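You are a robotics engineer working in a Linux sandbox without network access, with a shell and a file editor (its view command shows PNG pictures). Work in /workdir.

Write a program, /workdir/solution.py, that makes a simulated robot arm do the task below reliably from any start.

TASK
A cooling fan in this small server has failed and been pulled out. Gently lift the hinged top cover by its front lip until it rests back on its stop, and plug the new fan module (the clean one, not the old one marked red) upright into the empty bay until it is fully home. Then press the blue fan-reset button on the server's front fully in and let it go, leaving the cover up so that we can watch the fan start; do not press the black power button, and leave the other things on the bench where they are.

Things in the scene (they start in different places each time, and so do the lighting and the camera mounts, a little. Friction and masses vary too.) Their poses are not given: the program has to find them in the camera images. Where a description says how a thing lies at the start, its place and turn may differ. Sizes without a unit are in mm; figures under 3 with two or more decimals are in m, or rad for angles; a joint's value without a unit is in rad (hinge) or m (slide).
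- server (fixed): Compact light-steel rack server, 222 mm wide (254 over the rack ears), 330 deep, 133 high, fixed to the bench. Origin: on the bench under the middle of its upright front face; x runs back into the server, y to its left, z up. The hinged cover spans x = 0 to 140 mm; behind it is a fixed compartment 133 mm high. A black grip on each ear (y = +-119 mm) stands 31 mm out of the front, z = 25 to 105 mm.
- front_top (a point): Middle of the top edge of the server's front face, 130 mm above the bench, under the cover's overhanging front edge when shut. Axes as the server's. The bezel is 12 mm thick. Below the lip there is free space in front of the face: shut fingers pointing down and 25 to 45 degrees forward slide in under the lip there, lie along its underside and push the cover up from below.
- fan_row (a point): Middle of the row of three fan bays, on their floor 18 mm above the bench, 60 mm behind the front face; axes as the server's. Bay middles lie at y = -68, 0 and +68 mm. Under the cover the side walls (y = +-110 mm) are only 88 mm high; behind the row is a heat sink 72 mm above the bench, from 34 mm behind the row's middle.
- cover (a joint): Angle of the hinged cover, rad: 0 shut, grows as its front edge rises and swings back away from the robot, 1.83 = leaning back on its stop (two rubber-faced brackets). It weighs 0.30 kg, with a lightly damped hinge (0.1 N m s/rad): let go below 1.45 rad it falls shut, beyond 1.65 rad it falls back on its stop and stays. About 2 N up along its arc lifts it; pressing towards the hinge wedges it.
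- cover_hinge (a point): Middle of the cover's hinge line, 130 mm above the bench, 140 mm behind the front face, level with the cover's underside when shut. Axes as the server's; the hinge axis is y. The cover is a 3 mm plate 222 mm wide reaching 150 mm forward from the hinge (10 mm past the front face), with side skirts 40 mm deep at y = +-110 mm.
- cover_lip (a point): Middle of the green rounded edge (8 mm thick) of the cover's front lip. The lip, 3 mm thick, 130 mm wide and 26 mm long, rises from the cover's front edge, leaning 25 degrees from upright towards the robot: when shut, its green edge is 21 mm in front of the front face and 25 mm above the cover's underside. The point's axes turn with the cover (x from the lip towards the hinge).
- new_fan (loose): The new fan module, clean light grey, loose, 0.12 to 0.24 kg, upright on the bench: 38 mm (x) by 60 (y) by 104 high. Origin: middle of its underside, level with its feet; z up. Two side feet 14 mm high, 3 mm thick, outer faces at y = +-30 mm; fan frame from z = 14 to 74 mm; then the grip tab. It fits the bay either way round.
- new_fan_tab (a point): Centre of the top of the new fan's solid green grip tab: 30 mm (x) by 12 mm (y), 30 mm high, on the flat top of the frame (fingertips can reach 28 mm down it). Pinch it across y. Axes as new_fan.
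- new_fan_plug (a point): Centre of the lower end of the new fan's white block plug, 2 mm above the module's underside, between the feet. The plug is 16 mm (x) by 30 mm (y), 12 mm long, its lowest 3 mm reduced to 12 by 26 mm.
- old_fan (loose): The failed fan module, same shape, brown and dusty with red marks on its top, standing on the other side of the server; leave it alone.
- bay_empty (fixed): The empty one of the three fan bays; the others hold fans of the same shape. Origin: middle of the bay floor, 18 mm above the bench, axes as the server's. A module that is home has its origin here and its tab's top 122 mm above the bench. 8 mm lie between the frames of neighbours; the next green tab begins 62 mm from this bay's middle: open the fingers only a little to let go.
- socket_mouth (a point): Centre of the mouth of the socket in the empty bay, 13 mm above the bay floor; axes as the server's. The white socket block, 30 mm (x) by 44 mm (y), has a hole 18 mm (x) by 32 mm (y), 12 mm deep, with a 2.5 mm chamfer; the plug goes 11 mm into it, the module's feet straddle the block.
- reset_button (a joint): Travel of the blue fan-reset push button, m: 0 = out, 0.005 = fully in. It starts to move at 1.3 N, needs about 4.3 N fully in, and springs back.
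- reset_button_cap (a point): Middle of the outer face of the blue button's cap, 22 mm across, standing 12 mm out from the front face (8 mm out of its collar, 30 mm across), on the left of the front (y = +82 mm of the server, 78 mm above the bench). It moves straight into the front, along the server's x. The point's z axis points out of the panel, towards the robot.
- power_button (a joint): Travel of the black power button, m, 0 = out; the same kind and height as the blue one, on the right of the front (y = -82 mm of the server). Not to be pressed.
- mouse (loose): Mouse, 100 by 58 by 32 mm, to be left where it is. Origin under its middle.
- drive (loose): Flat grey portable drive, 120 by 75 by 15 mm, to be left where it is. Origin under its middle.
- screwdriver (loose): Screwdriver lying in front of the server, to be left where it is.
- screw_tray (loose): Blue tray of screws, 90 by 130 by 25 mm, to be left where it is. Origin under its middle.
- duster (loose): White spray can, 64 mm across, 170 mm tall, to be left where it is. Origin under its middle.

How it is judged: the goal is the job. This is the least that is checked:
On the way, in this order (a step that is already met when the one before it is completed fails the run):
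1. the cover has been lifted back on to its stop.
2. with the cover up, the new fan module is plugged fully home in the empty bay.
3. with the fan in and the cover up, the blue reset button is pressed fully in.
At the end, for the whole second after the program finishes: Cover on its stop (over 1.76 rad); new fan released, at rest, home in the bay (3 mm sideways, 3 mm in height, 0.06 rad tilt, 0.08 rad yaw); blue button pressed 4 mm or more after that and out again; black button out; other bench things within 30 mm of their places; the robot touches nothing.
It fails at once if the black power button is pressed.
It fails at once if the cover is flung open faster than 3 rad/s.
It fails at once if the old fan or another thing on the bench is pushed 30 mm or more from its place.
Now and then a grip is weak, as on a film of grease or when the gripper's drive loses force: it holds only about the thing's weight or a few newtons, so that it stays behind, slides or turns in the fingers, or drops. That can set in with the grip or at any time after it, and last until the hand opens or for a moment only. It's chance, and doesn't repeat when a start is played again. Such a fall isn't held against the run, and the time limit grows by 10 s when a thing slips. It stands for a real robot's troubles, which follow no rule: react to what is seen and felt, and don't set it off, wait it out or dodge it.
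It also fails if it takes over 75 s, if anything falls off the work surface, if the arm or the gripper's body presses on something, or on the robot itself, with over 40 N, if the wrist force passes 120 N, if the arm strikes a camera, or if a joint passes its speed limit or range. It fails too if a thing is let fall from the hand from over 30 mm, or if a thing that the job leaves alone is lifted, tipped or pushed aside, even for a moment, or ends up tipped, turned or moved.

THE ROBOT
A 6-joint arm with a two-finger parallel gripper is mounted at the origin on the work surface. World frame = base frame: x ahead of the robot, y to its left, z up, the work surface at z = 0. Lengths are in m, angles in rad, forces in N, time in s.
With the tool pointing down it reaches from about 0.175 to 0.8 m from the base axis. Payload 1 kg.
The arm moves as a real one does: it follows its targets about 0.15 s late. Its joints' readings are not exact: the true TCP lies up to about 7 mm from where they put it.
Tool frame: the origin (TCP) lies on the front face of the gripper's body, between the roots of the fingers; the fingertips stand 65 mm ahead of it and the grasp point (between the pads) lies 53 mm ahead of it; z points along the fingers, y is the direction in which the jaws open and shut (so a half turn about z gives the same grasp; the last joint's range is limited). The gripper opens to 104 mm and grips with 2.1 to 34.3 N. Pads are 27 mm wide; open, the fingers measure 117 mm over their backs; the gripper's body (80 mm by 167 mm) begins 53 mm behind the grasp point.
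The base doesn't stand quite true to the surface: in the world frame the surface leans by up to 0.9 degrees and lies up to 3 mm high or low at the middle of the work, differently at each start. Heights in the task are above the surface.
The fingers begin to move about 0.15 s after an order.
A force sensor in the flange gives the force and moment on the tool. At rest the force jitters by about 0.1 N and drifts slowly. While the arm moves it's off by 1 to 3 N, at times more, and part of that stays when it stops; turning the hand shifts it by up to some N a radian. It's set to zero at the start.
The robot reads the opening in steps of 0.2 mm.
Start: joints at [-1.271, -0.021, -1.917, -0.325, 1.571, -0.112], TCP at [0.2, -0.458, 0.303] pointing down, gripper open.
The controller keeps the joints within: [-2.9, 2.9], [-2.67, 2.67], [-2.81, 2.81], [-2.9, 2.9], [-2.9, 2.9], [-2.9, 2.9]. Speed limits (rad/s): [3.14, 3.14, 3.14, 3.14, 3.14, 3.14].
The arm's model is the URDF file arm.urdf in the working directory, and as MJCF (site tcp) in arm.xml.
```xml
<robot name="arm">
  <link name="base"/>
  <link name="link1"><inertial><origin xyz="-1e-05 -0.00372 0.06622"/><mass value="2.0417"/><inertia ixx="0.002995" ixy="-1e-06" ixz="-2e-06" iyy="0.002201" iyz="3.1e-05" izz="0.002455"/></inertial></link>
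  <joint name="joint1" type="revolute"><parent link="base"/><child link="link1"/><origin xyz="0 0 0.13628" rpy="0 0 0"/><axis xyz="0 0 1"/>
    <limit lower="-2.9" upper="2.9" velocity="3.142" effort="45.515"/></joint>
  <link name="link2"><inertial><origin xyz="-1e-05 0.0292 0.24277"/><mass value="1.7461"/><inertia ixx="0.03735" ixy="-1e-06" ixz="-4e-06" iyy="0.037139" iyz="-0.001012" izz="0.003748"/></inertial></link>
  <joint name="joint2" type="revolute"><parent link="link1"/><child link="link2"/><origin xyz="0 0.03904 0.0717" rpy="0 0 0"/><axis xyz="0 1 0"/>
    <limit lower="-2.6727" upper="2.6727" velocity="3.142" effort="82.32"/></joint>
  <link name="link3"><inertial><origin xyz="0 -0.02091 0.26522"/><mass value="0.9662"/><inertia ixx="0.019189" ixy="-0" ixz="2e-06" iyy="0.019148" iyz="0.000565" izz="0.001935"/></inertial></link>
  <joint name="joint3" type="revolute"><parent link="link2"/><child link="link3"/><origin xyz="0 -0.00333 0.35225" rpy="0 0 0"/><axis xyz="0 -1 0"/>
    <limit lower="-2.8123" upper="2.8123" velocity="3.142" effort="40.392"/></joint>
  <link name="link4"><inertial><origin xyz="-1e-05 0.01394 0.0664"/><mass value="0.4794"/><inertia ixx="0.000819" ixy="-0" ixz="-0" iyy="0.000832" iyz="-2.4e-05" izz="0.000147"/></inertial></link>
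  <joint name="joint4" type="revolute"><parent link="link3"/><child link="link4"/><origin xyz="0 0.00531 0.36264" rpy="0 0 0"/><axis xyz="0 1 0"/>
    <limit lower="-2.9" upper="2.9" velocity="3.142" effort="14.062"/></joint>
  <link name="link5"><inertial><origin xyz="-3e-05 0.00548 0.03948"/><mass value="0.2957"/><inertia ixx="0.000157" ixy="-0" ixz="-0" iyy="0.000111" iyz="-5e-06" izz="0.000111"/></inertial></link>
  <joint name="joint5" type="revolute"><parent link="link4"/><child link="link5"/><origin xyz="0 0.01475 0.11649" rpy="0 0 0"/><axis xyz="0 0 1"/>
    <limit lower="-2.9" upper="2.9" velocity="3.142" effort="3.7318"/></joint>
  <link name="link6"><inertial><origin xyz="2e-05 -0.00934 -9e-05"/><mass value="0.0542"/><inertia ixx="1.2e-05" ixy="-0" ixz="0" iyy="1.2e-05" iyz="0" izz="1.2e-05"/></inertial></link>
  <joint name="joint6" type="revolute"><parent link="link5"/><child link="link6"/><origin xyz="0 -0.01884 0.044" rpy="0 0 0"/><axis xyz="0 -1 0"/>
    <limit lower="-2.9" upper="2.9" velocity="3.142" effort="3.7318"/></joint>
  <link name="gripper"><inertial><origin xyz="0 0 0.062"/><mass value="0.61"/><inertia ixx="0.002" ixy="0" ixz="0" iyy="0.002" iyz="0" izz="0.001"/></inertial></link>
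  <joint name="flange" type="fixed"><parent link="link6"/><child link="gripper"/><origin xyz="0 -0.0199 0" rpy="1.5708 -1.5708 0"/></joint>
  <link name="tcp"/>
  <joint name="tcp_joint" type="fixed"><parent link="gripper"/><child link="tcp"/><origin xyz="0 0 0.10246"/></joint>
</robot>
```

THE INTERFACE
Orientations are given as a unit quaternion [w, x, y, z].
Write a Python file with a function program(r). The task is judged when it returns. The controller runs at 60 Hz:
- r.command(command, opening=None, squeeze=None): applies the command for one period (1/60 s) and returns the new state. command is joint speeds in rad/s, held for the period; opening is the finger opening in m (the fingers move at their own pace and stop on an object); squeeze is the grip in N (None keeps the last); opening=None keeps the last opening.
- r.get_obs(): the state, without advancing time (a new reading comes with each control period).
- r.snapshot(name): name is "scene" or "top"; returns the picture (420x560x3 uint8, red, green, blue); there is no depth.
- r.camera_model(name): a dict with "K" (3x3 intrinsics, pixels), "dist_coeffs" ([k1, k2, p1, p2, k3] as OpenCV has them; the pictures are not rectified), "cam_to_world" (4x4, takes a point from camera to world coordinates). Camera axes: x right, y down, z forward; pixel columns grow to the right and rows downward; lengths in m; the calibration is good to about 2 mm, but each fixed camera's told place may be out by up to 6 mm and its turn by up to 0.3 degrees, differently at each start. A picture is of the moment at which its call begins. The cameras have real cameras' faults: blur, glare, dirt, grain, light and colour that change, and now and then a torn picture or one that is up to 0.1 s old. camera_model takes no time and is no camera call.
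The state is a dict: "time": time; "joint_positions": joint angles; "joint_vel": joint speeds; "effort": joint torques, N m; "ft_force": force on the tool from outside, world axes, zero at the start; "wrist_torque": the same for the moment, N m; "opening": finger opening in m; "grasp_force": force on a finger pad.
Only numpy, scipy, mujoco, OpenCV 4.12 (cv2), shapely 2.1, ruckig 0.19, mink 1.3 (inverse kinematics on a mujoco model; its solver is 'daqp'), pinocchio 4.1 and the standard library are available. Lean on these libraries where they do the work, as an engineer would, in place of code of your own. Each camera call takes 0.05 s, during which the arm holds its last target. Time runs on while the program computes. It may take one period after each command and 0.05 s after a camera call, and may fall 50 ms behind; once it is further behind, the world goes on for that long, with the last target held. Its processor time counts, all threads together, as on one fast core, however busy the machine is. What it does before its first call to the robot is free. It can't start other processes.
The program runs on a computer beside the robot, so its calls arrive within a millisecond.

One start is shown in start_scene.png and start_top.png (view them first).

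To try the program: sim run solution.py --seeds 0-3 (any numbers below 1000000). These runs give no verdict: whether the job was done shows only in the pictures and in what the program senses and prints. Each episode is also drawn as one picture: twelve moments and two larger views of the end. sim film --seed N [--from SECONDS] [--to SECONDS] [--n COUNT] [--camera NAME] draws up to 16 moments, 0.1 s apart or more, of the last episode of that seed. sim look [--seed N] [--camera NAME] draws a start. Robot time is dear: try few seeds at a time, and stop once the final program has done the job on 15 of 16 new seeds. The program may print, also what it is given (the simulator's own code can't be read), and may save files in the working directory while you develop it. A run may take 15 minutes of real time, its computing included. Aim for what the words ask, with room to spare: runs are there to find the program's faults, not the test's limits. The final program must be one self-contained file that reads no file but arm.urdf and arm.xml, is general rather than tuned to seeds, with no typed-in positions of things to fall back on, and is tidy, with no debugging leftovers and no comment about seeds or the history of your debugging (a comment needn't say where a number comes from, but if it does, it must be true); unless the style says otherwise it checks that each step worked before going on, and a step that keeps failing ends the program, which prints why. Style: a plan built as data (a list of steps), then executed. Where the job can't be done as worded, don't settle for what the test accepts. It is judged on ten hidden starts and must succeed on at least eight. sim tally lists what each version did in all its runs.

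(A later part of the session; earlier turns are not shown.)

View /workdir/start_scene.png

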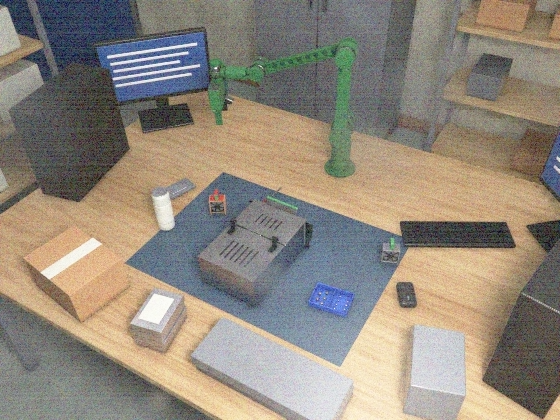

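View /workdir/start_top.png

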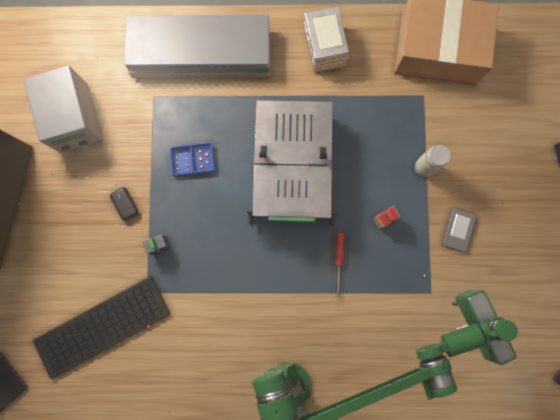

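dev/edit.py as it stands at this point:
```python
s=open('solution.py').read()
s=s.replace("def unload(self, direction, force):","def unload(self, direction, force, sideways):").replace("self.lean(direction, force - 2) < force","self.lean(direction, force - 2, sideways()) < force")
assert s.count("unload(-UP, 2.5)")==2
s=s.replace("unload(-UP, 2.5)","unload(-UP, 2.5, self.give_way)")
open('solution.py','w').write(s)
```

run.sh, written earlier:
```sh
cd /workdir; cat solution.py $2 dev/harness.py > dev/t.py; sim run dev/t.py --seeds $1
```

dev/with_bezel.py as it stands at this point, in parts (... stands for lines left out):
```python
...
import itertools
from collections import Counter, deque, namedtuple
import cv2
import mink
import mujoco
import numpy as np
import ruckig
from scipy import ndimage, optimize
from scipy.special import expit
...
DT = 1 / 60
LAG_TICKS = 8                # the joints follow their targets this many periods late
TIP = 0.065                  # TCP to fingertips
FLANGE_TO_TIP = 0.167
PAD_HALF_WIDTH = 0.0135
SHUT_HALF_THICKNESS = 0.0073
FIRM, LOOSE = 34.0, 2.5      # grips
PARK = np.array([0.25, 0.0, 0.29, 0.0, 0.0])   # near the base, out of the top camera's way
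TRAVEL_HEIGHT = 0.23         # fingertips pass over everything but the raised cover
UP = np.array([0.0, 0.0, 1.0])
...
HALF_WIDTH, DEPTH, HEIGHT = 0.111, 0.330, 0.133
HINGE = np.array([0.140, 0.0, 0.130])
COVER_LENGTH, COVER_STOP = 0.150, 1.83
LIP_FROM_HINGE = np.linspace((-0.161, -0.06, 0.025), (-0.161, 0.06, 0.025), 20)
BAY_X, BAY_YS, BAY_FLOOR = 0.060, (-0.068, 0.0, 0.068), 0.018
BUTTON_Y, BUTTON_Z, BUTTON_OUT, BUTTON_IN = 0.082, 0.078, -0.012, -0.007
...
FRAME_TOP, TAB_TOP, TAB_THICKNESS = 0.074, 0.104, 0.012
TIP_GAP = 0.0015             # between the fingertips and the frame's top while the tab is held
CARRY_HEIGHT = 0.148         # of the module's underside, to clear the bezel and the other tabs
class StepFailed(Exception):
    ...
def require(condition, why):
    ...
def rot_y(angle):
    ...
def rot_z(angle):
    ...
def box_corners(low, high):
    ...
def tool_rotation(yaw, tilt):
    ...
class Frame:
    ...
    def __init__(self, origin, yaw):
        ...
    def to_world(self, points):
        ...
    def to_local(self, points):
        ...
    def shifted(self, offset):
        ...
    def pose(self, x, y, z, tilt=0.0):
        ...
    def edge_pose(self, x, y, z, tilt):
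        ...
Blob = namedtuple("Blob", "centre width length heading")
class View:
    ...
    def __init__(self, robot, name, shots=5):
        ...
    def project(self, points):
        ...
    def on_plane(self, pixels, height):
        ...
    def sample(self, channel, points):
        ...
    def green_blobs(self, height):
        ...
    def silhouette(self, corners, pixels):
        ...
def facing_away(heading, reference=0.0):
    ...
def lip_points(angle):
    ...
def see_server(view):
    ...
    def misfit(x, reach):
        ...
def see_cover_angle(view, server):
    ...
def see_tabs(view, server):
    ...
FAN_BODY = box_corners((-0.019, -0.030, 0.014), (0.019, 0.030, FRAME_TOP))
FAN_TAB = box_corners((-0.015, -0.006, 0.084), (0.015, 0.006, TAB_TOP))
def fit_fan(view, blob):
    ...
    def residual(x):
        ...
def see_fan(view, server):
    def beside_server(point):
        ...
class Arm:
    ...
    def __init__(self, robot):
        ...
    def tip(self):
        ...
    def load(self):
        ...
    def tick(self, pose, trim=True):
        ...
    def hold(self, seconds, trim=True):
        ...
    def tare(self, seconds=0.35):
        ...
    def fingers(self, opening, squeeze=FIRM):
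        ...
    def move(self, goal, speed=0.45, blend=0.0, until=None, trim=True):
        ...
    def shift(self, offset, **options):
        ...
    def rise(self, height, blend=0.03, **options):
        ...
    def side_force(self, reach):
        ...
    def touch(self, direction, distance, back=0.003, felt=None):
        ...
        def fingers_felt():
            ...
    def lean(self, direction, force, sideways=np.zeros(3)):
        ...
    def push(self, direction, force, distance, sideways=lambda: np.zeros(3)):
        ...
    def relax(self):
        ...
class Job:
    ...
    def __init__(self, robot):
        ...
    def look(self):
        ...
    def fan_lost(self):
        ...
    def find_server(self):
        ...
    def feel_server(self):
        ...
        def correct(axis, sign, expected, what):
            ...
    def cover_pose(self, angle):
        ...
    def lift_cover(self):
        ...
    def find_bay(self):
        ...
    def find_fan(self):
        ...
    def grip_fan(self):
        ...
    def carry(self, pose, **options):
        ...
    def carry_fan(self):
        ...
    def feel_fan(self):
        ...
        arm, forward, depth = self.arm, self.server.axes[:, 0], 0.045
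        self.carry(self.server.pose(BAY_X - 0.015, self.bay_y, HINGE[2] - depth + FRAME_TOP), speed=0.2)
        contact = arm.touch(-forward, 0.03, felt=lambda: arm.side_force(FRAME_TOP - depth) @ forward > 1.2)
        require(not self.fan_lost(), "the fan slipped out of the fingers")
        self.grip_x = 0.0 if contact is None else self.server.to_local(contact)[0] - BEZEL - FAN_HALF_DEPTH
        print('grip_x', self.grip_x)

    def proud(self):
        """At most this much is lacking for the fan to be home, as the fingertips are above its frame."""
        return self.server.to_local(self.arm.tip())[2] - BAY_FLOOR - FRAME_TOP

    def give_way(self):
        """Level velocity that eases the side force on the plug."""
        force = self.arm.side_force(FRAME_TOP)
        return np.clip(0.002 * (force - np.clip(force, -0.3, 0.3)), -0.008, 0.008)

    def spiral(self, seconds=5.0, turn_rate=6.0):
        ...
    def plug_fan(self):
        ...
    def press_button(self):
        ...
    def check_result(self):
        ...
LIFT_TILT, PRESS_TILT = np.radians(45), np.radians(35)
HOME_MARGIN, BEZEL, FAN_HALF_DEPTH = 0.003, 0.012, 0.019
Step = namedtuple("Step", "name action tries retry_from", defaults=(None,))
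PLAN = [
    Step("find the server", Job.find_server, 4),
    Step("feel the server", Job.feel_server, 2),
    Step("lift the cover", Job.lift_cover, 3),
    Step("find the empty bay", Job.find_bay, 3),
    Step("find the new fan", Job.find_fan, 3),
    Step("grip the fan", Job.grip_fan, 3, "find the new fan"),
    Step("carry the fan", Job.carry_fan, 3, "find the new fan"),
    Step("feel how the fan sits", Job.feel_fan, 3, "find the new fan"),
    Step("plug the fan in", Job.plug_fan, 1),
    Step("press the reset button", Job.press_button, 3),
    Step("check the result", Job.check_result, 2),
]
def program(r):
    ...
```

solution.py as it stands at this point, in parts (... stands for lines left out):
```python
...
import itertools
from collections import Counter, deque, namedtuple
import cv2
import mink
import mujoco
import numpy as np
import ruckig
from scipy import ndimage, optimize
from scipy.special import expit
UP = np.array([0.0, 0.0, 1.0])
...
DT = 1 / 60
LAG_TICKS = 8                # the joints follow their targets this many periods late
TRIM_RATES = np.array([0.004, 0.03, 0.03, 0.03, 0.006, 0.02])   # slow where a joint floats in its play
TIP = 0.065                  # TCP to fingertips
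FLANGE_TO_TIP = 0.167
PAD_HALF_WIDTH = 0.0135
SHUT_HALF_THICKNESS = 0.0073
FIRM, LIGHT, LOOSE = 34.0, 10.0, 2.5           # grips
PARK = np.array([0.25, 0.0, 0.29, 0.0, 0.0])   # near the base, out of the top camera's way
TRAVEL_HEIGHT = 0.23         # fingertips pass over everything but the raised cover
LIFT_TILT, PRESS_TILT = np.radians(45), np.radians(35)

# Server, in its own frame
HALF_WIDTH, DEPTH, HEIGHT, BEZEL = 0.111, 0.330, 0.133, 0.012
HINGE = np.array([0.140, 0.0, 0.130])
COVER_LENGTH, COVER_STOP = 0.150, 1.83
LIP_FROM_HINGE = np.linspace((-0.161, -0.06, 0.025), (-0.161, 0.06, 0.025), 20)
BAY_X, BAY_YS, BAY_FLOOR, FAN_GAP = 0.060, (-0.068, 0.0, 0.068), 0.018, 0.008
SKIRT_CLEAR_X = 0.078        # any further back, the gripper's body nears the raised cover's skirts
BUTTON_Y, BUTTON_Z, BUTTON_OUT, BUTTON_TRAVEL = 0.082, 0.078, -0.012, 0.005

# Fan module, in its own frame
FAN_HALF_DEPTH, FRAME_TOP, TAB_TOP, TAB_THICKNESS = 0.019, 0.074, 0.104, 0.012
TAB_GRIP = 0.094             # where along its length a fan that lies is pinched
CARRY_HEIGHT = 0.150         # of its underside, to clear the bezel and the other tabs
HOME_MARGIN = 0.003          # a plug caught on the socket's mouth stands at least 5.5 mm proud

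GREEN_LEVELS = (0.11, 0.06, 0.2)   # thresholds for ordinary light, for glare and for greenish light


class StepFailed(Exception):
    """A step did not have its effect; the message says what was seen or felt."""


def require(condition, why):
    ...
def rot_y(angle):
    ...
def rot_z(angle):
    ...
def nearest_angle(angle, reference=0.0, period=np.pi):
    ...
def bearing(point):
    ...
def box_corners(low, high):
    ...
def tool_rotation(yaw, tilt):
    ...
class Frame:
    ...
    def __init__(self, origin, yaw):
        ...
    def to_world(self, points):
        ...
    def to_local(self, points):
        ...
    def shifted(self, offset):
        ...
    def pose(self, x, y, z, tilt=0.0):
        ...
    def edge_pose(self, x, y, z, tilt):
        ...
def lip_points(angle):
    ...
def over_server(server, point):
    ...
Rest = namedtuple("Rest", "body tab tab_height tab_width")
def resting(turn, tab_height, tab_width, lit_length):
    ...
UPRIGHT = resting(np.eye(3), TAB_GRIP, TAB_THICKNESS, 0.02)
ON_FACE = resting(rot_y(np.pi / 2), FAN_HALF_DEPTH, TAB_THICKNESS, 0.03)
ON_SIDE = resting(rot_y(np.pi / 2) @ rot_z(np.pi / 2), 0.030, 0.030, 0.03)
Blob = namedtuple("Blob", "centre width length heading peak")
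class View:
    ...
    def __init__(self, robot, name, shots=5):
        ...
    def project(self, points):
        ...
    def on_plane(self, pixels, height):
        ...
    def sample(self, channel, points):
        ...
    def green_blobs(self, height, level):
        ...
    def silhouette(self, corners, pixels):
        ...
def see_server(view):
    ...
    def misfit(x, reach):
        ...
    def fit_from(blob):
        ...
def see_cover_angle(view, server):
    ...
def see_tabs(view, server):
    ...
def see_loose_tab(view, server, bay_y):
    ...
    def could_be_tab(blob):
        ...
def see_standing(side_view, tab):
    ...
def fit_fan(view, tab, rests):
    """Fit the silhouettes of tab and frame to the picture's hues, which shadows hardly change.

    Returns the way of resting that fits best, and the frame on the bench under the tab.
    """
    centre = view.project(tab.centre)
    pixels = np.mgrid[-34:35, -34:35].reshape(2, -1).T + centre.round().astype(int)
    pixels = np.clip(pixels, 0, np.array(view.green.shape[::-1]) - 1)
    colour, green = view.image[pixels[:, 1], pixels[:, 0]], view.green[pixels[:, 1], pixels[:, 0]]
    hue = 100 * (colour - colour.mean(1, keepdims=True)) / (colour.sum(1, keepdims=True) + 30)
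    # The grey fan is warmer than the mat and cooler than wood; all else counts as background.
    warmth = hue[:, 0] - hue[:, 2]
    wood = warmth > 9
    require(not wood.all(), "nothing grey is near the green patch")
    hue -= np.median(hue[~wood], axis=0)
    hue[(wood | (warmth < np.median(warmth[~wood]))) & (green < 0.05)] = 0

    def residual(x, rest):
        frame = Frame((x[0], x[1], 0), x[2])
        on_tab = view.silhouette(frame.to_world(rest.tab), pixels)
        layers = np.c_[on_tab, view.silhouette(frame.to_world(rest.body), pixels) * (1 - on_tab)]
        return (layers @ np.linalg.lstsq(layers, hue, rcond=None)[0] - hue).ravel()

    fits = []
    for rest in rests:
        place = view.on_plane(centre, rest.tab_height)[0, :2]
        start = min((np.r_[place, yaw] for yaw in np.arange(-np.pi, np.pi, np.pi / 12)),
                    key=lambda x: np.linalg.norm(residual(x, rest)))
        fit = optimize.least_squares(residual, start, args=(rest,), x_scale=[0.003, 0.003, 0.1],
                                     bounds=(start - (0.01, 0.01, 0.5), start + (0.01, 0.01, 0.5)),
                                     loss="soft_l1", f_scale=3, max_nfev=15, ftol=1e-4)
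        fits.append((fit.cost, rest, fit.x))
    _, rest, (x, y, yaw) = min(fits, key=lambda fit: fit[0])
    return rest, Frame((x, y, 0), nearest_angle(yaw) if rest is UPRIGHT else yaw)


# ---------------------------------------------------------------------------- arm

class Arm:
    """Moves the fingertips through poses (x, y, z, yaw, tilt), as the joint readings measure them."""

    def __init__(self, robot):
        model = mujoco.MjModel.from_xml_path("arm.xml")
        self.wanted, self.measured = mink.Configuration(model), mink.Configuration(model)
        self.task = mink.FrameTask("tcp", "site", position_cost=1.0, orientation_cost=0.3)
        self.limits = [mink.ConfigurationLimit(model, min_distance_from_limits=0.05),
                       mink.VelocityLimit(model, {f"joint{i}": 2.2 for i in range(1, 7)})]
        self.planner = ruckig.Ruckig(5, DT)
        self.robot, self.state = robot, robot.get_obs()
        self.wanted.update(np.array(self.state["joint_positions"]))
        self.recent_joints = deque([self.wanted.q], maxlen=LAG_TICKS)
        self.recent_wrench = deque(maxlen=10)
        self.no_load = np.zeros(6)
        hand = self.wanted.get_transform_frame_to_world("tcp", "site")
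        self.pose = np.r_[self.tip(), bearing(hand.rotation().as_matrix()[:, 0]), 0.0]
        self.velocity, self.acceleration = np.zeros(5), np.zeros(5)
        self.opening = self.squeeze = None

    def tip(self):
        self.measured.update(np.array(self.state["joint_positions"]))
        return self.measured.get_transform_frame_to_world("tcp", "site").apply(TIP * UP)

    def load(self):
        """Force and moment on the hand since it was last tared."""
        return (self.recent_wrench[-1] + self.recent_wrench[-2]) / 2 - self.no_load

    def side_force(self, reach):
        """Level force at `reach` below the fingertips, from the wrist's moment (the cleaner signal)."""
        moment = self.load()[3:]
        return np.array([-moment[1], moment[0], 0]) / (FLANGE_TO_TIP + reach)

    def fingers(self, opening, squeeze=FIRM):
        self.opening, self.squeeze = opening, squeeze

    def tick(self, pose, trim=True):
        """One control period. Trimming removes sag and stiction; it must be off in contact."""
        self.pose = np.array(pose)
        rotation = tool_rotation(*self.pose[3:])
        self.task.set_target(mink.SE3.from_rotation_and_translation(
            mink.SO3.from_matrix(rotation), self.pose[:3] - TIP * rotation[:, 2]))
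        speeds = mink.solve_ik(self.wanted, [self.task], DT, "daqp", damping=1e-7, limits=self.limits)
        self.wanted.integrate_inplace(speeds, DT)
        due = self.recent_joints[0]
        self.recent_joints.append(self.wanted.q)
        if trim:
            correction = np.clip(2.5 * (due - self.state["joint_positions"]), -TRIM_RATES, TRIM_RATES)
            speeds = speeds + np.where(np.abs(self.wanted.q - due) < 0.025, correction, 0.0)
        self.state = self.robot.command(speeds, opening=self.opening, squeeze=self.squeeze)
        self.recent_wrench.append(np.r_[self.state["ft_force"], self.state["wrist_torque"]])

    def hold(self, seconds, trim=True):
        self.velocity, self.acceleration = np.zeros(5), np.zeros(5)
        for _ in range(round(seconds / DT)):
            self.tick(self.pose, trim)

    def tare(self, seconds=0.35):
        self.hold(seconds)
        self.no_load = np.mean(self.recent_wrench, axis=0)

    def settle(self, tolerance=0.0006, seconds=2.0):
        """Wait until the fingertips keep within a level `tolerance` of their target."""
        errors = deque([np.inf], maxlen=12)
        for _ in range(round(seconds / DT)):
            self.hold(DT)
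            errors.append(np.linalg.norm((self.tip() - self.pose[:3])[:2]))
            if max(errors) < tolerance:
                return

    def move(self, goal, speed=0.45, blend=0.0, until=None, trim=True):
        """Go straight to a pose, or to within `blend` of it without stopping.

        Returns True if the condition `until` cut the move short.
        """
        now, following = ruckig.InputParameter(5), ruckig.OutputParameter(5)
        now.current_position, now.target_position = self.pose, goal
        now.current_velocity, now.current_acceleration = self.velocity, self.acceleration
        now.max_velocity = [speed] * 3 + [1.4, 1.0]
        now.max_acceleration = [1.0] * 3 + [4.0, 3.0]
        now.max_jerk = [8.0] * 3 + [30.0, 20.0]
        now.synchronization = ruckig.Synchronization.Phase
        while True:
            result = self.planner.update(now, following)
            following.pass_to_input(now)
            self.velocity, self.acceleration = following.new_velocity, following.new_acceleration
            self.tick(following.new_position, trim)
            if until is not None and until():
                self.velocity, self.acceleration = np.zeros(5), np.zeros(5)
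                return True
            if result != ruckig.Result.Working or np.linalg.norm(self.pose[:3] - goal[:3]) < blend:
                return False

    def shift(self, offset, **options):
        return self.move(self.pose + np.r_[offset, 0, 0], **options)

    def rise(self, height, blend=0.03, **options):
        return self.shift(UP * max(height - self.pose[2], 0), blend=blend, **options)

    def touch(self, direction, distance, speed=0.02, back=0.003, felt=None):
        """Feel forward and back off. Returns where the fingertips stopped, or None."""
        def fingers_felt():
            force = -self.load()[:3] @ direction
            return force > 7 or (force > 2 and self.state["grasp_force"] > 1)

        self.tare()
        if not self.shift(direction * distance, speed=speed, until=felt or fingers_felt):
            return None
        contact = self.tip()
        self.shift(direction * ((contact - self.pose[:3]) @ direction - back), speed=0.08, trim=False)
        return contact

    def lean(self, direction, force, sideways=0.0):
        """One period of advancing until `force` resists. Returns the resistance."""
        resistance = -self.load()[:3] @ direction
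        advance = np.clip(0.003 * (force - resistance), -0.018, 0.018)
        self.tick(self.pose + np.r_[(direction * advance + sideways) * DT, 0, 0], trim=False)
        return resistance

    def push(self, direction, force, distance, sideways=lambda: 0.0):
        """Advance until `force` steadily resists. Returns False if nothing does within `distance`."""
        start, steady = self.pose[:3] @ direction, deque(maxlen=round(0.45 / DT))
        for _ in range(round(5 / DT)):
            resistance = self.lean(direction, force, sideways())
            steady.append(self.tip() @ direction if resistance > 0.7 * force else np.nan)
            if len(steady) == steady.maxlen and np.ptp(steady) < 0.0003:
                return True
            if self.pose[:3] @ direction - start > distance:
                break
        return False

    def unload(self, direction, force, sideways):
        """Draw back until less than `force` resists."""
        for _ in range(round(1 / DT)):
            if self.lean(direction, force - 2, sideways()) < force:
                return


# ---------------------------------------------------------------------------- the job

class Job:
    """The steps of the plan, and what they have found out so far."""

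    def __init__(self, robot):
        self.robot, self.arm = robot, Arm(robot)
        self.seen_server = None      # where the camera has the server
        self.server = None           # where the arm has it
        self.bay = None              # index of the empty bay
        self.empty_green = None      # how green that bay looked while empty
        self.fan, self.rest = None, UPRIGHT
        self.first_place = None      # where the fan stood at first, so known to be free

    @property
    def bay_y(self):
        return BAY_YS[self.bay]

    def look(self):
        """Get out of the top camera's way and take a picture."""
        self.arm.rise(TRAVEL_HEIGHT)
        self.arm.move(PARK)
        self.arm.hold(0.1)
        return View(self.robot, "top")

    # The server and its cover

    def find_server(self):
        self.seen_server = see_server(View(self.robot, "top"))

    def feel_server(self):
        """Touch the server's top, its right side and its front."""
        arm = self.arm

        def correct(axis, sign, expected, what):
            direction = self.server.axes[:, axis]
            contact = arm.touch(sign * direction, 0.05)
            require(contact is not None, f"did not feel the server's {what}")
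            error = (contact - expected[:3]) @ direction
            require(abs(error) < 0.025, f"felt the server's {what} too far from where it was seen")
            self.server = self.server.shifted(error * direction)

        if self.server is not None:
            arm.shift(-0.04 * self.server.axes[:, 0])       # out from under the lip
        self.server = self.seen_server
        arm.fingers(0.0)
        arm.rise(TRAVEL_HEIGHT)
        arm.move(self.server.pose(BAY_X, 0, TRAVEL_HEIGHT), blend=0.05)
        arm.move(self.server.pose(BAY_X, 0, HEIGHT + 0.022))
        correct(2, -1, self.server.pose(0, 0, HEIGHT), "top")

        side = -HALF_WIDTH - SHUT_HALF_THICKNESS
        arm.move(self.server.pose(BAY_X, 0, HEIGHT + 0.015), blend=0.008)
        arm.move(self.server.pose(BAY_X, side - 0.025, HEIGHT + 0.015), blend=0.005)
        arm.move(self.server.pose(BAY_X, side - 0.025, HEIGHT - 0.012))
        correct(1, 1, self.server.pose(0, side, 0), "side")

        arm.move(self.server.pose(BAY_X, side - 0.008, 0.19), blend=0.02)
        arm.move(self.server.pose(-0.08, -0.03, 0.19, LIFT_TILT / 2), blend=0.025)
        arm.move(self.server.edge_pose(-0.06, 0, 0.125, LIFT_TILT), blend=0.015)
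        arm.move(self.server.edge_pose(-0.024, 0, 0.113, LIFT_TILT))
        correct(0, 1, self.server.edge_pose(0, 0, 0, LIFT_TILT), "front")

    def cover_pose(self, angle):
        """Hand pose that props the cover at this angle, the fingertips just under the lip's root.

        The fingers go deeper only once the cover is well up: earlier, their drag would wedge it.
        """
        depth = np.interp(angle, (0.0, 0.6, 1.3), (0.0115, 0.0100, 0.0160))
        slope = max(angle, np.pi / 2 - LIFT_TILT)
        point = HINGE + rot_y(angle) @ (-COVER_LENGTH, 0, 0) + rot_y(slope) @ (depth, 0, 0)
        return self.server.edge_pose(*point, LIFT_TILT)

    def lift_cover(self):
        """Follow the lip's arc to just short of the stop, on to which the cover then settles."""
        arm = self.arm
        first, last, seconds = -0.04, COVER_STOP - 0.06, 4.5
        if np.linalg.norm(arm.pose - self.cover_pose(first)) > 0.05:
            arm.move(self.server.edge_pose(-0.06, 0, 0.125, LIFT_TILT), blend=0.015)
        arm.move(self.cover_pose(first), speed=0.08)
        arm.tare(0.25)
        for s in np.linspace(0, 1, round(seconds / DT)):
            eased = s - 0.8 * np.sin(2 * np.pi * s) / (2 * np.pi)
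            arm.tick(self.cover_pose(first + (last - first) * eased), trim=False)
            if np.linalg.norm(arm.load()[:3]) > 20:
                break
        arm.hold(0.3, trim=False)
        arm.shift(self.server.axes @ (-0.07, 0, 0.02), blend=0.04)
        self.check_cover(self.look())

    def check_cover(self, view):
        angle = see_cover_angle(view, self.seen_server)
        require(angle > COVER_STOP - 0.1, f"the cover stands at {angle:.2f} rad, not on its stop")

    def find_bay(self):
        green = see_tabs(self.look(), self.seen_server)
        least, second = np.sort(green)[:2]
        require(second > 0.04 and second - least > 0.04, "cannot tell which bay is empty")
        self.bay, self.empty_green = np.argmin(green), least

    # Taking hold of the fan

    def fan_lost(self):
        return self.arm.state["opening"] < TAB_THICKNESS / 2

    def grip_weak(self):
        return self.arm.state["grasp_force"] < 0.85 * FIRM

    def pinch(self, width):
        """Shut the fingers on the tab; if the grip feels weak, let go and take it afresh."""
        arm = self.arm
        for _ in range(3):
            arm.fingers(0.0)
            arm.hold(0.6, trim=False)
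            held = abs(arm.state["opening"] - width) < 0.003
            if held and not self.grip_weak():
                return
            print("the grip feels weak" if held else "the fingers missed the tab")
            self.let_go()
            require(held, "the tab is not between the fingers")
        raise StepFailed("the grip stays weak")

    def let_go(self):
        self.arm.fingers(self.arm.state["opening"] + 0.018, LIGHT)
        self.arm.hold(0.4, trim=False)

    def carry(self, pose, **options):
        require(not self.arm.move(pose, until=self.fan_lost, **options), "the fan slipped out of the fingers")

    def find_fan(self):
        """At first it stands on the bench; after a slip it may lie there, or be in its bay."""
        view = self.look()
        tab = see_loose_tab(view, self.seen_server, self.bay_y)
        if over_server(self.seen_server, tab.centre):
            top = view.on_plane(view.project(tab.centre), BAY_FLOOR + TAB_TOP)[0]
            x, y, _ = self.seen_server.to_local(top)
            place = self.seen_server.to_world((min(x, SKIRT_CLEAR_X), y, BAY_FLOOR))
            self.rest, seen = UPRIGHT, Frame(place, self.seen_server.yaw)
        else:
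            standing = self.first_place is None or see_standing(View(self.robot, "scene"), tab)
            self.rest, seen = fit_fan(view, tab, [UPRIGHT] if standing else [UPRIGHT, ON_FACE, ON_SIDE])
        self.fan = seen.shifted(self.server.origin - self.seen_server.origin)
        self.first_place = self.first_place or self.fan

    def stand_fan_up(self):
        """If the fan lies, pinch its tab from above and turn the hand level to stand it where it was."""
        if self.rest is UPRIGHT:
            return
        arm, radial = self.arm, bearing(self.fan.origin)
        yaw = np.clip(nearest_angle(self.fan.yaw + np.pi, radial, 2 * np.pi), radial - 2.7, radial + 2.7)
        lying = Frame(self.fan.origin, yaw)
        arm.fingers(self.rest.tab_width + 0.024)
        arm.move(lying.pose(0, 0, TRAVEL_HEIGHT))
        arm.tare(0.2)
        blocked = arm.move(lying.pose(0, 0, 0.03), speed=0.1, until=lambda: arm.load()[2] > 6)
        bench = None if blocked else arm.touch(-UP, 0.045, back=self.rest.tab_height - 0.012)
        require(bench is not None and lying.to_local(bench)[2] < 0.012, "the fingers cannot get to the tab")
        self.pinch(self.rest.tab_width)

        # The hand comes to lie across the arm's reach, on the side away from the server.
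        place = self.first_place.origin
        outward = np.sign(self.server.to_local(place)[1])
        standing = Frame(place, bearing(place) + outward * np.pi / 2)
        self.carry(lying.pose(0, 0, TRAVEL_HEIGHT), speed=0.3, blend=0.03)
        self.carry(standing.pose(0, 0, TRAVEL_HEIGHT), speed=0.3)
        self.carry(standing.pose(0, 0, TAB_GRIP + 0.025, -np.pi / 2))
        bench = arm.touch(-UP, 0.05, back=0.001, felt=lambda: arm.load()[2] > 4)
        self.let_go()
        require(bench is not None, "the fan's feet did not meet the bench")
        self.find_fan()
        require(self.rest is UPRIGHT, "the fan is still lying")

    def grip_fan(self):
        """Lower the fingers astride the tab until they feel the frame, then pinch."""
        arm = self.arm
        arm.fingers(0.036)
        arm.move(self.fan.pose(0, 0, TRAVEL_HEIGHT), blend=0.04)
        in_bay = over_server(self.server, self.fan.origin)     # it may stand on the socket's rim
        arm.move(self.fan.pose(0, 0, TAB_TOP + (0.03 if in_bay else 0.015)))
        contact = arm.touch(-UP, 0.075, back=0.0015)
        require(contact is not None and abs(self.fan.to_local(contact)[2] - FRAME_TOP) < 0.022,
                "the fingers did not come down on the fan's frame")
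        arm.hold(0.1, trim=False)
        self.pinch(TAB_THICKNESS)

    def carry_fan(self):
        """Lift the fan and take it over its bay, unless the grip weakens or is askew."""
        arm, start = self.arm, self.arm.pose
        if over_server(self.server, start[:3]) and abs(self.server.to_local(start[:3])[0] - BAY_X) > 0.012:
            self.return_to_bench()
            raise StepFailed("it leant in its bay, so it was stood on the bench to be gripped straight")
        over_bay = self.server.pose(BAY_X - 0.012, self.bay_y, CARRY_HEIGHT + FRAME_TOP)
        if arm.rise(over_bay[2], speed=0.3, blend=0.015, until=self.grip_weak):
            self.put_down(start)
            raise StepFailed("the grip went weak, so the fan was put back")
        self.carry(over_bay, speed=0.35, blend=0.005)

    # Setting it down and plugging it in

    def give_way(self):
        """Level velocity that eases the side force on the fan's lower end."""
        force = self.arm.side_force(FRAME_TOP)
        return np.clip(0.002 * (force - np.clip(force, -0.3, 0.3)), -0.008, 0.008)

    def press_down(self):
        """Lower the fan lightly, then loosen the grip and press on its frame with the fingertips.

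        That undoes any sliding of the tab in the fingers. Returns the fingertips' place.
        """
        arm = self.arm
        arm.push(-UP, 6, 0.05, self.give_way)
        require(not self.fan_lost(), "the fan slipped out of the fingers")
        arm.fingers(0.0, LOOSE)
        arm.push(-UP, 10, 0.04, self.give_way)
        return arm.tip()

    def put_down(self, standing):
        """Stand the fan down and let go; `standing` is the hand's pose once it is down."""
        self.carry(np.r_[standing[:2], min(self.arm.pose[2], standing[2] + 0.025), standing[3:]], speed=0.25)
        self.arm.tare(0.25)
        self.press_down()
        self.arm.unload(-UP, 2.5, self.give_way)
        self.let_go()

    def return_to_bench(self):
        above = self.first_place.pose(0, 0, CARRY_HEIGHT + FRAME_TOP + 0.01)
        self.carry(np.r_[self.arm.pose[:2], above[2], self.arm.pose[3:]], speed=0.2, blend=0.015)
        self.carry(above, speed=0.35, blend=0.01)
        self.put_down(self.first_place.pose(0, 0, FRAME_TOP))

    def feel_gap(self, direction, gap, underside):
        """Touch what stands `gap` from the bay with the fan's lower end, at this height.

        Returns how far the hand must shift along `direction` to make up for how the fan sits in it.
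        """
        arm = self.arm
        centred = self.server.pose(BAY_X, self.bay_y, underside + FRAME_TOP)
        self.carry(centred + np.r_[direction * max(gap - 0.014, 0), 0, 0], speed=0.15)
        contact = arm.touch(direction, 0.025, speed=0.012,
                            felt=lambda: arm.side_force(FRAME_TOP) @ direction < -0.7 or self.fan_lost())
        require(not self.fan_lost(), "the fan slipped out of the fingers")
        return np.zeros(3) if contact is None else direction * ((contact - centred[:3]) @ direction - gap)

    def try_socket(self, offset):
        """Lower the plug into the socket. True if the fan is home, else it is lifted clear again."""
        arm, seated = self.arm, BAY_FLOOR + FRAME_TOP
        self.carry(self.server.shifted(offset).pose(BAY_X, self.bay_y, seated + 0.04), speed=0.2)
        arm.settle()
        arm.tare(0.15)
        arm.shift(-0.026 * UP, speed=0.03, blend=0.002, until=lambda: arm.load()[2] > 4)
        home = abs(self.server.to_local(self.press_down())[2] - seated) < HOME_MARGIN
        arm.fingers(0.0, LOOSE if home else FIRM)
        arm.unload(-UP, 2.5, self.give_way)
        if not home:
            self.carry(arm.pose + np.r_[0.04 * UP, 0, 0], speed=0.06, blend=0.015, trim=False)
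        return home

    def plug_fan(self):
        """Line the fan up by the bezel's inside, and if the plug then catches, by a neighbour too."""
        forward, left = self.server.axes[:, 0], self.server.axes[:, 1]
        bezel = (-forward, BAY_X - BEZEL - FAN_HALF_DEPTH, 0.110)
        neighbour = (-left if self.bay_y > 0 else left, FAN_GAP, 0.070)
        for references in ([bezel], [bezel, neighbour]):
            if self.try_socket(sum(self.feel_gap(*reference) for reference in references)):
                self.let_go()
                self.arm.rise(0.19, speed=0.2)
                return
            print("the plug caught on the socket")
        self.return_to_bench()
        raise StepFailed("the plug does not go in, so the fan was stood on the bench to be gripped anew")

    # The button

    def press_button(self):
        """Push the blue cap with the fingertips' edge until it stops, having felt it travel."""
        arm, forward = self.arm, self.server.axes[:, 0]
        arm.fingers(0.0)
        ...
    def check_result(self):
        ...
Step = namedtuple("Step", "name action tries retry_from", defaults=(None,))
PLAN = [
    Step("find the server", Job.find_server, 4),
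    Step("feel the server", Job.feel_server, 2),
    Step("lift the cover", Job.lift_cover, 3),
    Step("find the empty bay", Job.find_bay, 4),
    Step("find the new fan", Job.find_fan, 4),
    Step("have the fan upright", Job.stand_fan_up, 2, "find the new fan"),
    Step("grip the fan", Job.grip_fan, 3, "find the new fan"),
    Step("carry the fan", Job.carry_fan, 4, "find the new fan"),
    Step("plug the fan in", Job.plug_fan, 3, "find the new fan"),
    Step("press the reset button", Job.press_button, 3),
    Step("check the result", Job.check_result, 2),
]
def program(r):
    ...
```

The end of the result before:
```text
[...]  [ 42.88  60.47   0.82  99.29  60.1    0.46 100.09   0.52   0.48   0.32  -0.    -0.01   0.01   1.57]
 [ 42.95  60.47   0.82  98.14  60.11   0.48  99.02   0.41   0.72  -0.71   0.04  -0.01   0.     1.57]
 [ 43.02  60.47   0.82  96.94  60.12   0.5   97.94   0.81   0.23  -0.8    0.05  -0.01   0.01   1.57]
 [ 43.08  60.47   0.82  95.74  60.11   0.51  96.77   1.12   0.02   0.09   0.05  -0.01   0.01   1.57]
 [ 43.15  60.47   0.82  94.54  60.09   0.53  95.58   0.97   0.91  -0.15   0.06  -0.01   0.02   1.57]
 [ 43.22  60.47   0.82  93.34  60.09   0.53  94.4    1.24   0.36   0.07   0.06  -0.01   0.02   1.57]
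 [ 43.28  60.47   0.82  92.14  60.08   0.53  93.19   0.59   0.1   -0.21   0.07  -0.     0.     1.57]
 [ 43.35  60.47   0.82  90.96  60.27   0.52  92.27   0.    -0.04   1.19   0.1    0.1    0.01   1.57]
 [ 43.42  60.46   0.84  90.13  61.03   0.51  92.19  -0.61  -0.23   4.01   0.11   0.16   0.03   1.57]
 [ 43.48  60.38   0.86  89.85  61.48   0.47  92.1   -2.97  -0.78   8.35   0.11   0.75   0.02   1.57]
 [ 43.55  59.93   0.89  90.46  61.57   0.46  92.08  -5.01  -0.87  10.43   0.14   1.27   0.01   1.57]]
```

```bash
cd /workdir; python - <<'E'
import pickle,numpy as np,glob
np.set_printoptions(precision=2,suppress=True,linewidth=200)
for f in sorted(glob.glob('data/r*.pkl')):
    d=pickle.load(open(f,'rb'));L=d['log'];A=np.array([l[1:] for l in L]);T=np.array([l[0] for l in L]);s=d['server'];c,n=np.cos(s[3]),np.sin(s[3]);R=np.array([[c,-n,0],[n,c,0],[0,0,1]])
    P=(A[:,6:9]-s[:3])@R*1e3;i=np.nonzero(T=='carry_fan')[0][0];p=P[i-60:i];p=p[np.argmin(p[:,2])]
    k=(T=='plug_fan')&(np.abs(P[:,2]-92)<1.5)&(A[:,11]>4)
    y=np.median(P[k,1]) if k.any() else np.nan
    print(f,p,'pred dy %.2f'%((p[2]-74)/p[1]*92),'seated dy %.2f'%((y+34)%68-34),'z %.2f'%(np.median(P[k,2])-92 if k.any() else 0),'bay',np.round(y))
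E
```

```text
data/r2778.pkl [-117.59  280.78   76.29] pred dy 0.75 seated dy -0.43 z 0.02 bay -0.0
data/r2898.pkl [-60.42 288.14  72.03] pred dy -0.63 seated dy -0.61 z -0.22 bay 67.0
data/r2899.pkl [ -59.6  -299.48   72.95] pred dy 0.32 seated dy 0.07 z 0.08 bay 0.0
data/r2925.pkl [-124.22  414.63   72.52] pred dy -0.33 seated dy -0.76 z -0.01 bay -1.0
data/r2960.pkl [-82.25 263.59  70.9 ] pred dy -1.08 seated dy nan z 0.00 bay nan
data/r2987.pkl [-74.82 349.56  71.82] pred dy -0.57 seated dy 0.15 z 0.02 bay 68.0
data/r2995.pkl [  12.35 -187.37   71.73] pred dy 1.11 seated dy -0.76 z -0.79 bay -69.0
data/r3028.pkl [ -39.93 -383.86   68.9 ] pred dy 1.22 seated dy -0.07 z 1.03 bay 68.0
data/r3034.pkl [  -6.32 -307.68   71.57] pred dy 0.73 seated dy 0.99 z 0.63 bay 69.0
data/r3078.pkl [-21.78 307.1   73.62] pred dy -0.11 seated dy 0.07 z 0.19 bay -68.0
data/r3103.pkl [-159.51  255.28   76.49] pred dy 0.90 seated dy 0.35 z 1.11 bay 68.0
data/r3123.pkl [-133.85 -289.96   74.36] pred dy -0.11 seated dy 0.28 z 0.53 bay -68.0
data/r3126.pkl [-62.34 255.75  75.39] pred dy 0.50 seated dy -0.86 z -0.11 bay -69.0
data/r3192.pkl [-41.87 416.5   73.01] pred dy -0.22 seated dy 0.14 z 0.06 bay 0.0
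data/r3241.pkl [ -99.7  -318.55   75.25] pred dy -0.36 seated dy 0.41 z -0.36 bay 68.0
data/r3270.pkl [-18.32 295.95  78.06] pred dy 1.26 seated dy -0.24 z -0.16 bay -0.0
data/r3328.pkl [-126.53 -297.8    74.85] pred dy -0.26 seated dy -0.40 z 0.06 bay -68.0
data/r3377.pkl [ -90.2  -242.91   70.57] pred dy 1.30 seated dy 0.16 z -0.89 bay -68.0
data/r3409.pkl [ -42.45 -327.06   73.46] pred dy 0.15 seated dy -0.59 z -0.09 bay -1.0
data/r3438.pkl [-55.9 275.7  75. ] pred dy 0.33 seated dy 0.70 z 0.10 bay -67.0
data/r3459.pkl [ -52.51 -209.75   73.75] pred dy 0.11 seated dy nan z 0.00 bay nan
data/r3469.pkl [ -34.91 -315.25   74.07] pred dy -0.02 seated dy -0.82 z -0.31 bay -69.0
```

```bash
cd /workdir; cat > dev/edit.py <<'E'
s=open('solution.py').read()
def R(a,b):
    global s
    assert s.count(a)==1,a
    s=s.replace(a,b)
def rep(a,b,new):
    global s
    i=s.index(a);j=s.index(b,i);s=s[:i]+new+s[j:]
R('''so known to be free
''','''so known to be free
        self.bench_slope = 0.0       # how the bench rises towards the server's left
''')
R('''        arm.hold(0.1, trim=False)
        self.pinch(TAB''','''        if self.fan is self.first_place:
            x, y, z = self.server.to_local(contact) - (BAY_X, 0, FRAME_TOP)
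            self.bench_slope = np.clip(z * y / (x * x + y * y), -MAX_SLOPE, MAX_SLOPE)
        arm.hold(0.1, trim=False)
        self.pinch(TAB''')
R('''
GREEN_LEVELS =''','''
MAX_SLOPE = 0.016            # of the bench against the arm's base
GREEN_LEVELS =''')
R("BAY_X, BAY_YS, BAY_FLOOR, FAN_GAP = 0.060, (-0.068, 0.0, 0.068), 0.018, 0.008\n","BAY_X, BAY_YS, BAY_FLOOR, FAN_GAP = 0.060, (-0.068, 0.0, 0.068), 0.018, 0.008\nSOCKET_TOP = 0.031\nSIDE_TOUCH_Z = 0.121         # where the fingers touch the server's side\n")
R("side - 0.025, HEIGHT - 0.012","side - 0.025, SIDE_TOUCH_Z")
rep('    def press_down','    def put_down','''    def lower_fan(self):
        self.arm.push(-UP, 5, 0.05, self.give_way)
        require(not self.fan_lost(), "the fan slipped out of the fingers")

    def press_fan(self):
        """Loosen the grip and press on the frame with the fingertips, undoing any sliding of the tab."""
        self.arm.fingers(0.0, LOOSE)
        self.arm.push(-UP, 10, 0.04, self.give_way)

''')
R("        self.press_down()\n","        self.lower_fan()\n        self.press_fan()\n")
rep('    def try_socket','    # The button','''    def fan_home(self):
        """Whether the fingertips, which are above the fan's frame, are as low as they can get."""
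        return abs(self.server.to_local(self.arm.tip())[2] - BAY_FLOOR - FRAME_TOP) < HOME_MARGIN

    def slide_off_rim(self):
        """Slide a plug that rests on the socket's rim slowly left and right, until it drops in."""
        arm, rim = self.arm, self.arm.tip()[2]
        forward, left = self.server.axes[:, 0], self.server.axes[:, 1]
        for direction, seconds in ((left, 0.9), (-left, 1.8)):
            for _ in range(round(seconds / DT)):
                arm.lean(-UP, 4, 0.007 * direction + forward * (self.give_way() @ forward))
                if arm.tip()[2] < rim - 0.002:
                    return
                if arm.side_force(FRAME_TOP) @ direction < -3.5:
                    break

    def try_socket(self, offset):
        """Lower the plug into the socket. True if the fan is home, else it is lifted clear again."""
        arm = self.arm
        above = self.server.shifted(offset).pose(BAY_X, self.bay_y, BAY_FLOOR + FRAME_TOP + 0.04)
        self.carry(above, speed=0.2)
        arm.settle()
        arm.tare(0.15)
        arm.shift(-0.026 * UP, speed=0.03, blend=0.002, until=lambda: arm.load()[2] > 4)
        self.lower_fan()
        if not self.fan_home():
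            print("the fan stopped short; sliding it sideways")
            self.slide_off_rim()
            self.lower_fan()
        self.press_fan()
        home = self.fan_home()
        arm.fingers(0.0, LOOSE if home else FIRM)
        arm.unload(-UP, 2.5, self.give_way)
        if not home:
            self.carry(arm.pose + np.r_[0.04 * UP, 0, 0], speed=0.06, blend=0.015, trim=False)
        return home

    def plug_fan(self):
        """Line the fan up by the bezel's inside, and if the plug then catches, by a neighbour too.

        The server leans with the bench, so the socket lies a little aside of what is felt above it.
        """
        forward, left = self.server.axes[:, 0], self.server.axes[:, 1]
        bezel = (-forward, BAY_X - BEZEL - FAN_HALF_DEPTH, 0.110)
        neighbour = (-left if self.bay_y > 0 else left, FAN_GAP, 0.070)
        for references, side_felt_at in (([bezel], SIDE_TOUCH_Z), ([bezel, neighbour], neighbour[2])):
            offset = sum(self.feel_gap(*reference) for reference in references)
            if self.try_socket(offset + left * self.bench_slope * (side_felt_at - SOCKET_TOP)):
                self.let_go()
                self.arm.rise(0.19, speed=0.2)
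                return
            print("the plug caught on the socket")
        self.return_to_bench()
        raise StepFailed("the plug does not go in, so the fan was stood on the bench to be gripped anew")

''')
open('solution.py','w').write(s)
E
cat > dev/inj3.py <<'E'

_t0=Job.try_socket
def _multi(s,o):
    a=s.arm
    for dy in(0,.003,-.003,.0045,-.0045):
        t=a.state['time']
        if t>62:break
        h=_t0(s,o+s.server.axes@[0,dy,0]);print('TRY',dy,h,'%.1f s'%(a.state['time']-t))
        if h:a.fingers(0.0);a.hold(.2,False);a.shift(.025*UP,speed=.05,trim=False,blend=.005)
    raise SystemError
Job.try_socket=_multi
E
python dev/edit.py && bash dev/run.sh 304-305 dev/inj3.py | grep 'seed\|key\|TRY\|push\|short\|weak\|peaks'
```

```text
seed 304: ran (66.84 s, 0.31 s of it while the program computed)
  peaks (forces smoothed over 0.04 s; joint_speed as a share of its limit): {'wrist_N': 14.71, 'joint_speed': 0.71}
    key 3034
          push True 34.72 [0.0629 0.0682 0.0927] [1.4 0.4 5.9]
          push True 35.38 [0.0638 0.068  0.0924] [-1.3 -0.5 12.1]
    TRY 0 True 6.2 s
          push True 39.45 [0.065  0.0716 0.1037] [0.1 0.3 5.9]
    the fan stopped short; sliding it sideways
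          push True 40.55 [0.0632 0.072  0.1012] [ 1.1 -0.2  3.6]
          push True 41.42 [0.0647 0.0723 0.1005] [ 1.6 -1.6 11.2]
    TRY 0.003 False 5.9 s
          push True 45.73 [0.0649 0.0661 0.1004] [-0.2  1.   6.4]
    the fan stopped short; sliding it sideways
          push True 48.40 [0.0622 0.0699 0.0927] [1.6 0.8 5.6]
          push True 49.07 [0.0632 0.0696 0.0925] [ 0.5  0.2 10.1]
    TRY -0.003 True 7.1 s
          push True 52.80 [0.0649 0.0729 0.104 ] [0.6 0.3 4.9]
    the fan stopped short; sliding it sideways
          push True 56.73 [0.0618 0.0671 0.1008] [1.1 1.1 5.5]
          push True 57.57 [0.064  0.0667 0.1002] [-1.3  0.2 10.8]
    TRY 0.0045 False 8.3 s
          push True 62.02 [0.0649 0.0641 0.1033] [1.5 0.7 5.3]
    the fan stopped short; sliding it sideways
          push True 63.78 [0.0654 0.0701 0.1004] [-0.6  0.2  7.3]
          push True 64.55 [0.066  0.07   0.1004] [-2.   0.6 11.6]
    TRY -0.0045 False 6.8 s
seed 305: ran (67.58 s, 0.38 s of it while the program computed)
  peaks (forces smoothed over 0.04 s; joint_speed as a share of its limit): {'wrist_N': 15.06, 'joint_speed': 0.71}
    key 3270
          push True 34.17 [0.0602 0.0015 0.0921] [1.6 0.5 4.9]
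          push True 34.92 [0.0608 0.0009 0.0918] [-1.2  0.1 12.1]
    TRY 0 True 5.7 s
          push True 39.40 [0.0585 0.0037 0.1003] [ 1.  -1.   4.7]
    the fan stopped short; sliding it sideways
          push True 43.53 [0.0568 0.0004 0.093 ] [ 0.3 -1.4  5.1]
          push True 44.32 [0.0589 0.0014 0.0919] [-0.1 -2.3 11.4]
    TRY 0.003 True 8.7 s
          push True 48.95 [ 0.0615 -0.0022  0.1029] [1.  0.2 5.2]
    the fan stopped short; sliding it sideways
          push True 50.77 [0.0583 0.0014 0.0997] [0.3 0.2 5.8]
          push True 51.43 [0.0594 0.0014 0.0995] [-1.4  0.4  9.9]
    TRY -0.003 False 6.8 s
          push True 54.85 [0.0612 0.0058 0.103 ] [-0.3 -0.4  6. ]
    the fan stopped short; sliding it sideways
          push True 58.45 [ 0.0581 -0.0009  0.0997] [ 1.  -0.3  4.1]
          push True 59.17 [ 0.0594 -0.0008  0.0993] [-1.5  0.6 11.1]
    TRY 0.0045 False 7.8 s
          push True 62.70 [ 0.0612 -0.0029  0.1024] [-0.2 -0.3  6.1]
    the fan stopped short; sliding it sideways
          push True 64.40 [0.0615 0.0039 0.0999] [-1.6  0.2  6.3]
          push True 65.00 [0.0617 0.0035 0.0998] [-1.2  0.3  9.7]
    TRY -0.0045 False 6.0 s
seed 304 drawn, picture: /workdir/pics/film_122_304.png
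seed 305 drawn, picture: /workdir/pics/film_122_305.png
```

```bash
cd /workdir; cat > dev/edit.py <<'E'
s=open('solution.py').read()
def R(a,b):
    global s
    assert s.count(a)==1,a
    s=s.replace(a,b)
R('''    def fan_home(self):
        """Whether the fingertips, which are above the fan's frame, are as low as they can get."""
        return abs(self.server.to_local(self.arm.tip())[2] - BAY_FLOOR - FRAME_TOP) < HOME_MARGIN
''','''    def proud(self):
        """The most that the fan can lack of being home, as the fingertips are above its frame."""
        return self.server.to_local(self.arm.tip())[2] - BAY_FLOOR - FRAME_TOP
''')
R("arm, rim = self.arm, self.arm.tip()[2]","arm = self.arm")
R("if arm.tip()[2] < rim - 0.002:","if self.proud() < PLUG_ENTERED:")
R("(-left, 1.8)","(-left, 2.2)")
R("if not self.fan_home():","if self.proud() > PLUG_ENTERED:")
R("home = self.fan_home()","home = abs(self.proud()) < HOME_MARGIN")
R("HOME_MARGIN = 0.003          # a plug caught on the socket's mouth stands at least 5.5 mm proud\n","PLUG_ENTERED = 0.0055        # any nearer home than this, the plug's shoulder is past the chamfer\nHOME_MARGIN = 0.003\n")
open('solution.py','w').write(s)
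E
sed -i 's/(0,.003,-.003,.0045,-.0045)/(.003,-.003,-.002,.002)/' dev/inj3.py
python dev/edit.py && bash dev/run.sh 305 dev/inj3.py | grep 'seed\|key\|TRY\|push\|short\|weak\|peaks'
```

```text
seed 305: ran (63.48 s, 0.38 s of it while the program computed)
  peaks (forces smoothed over 0.04 s; joint_speed as a share of its limit): {'wrist_N': 15.06, 'joint_speed': 0.71}
    key 3270
          push True 33.67 [0.0613 0.0043 0.1   ] [ 1.3 -0.8  5.6]
    the fan stopped short; sliding it sideways
          push True 37.01 [ 0.0581 -0.0024  0.0997] [0.5 5.8 4.6]
          push True 37.77 [ 0.06   -0.0018  0.0996] [-1.   1.5 11.8]
    TRY 0.003 False 8.8 s
          push True 41.67 [ 0.0591 -0.0014  0.0997] [-0.  -0.5  3.9]
    the fan stopped short; sliding it sideways
          push True 44.24 [0.0587 0.0018 0.0922] [0.5 0.1 6.5]
          push True 44.94 [0.0593 0.0007 0.0918] [-1.4  0.5 11.6]
    TRY -0.003 True 6.8 s
          push True 49.51 [ 0.0582 -0.0003  0.0997] [-0.1  0.6  5.9]
    the fan stopped short; sliding it sideways
          push True 51.81 [0.056  0.0017 0.0927] [ 2.2 -0.3  6.4]
          push True 52.79 [0.0584 0.0014 0.0918] [ 0.7  0.2 10.3]
    TRY -0.002 True 7.2 s
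          push True 56.58 [0.061  0.0028 0.103 ] [0.2 0.9 6.7]
    the fan stopped short; sliding it sideways
          push True 60.12 [ 0.0586 -0.0025  0.1001] [0.4 5.  4.7]
          push True 60.92 [ 0.0592 -0.0017  0.0997] [-0.2  1.7 10.6]
    TRY 0.002 False 8.0 s
seed 305 drawn, picture: /workdir/pics/film_123_305.png
```

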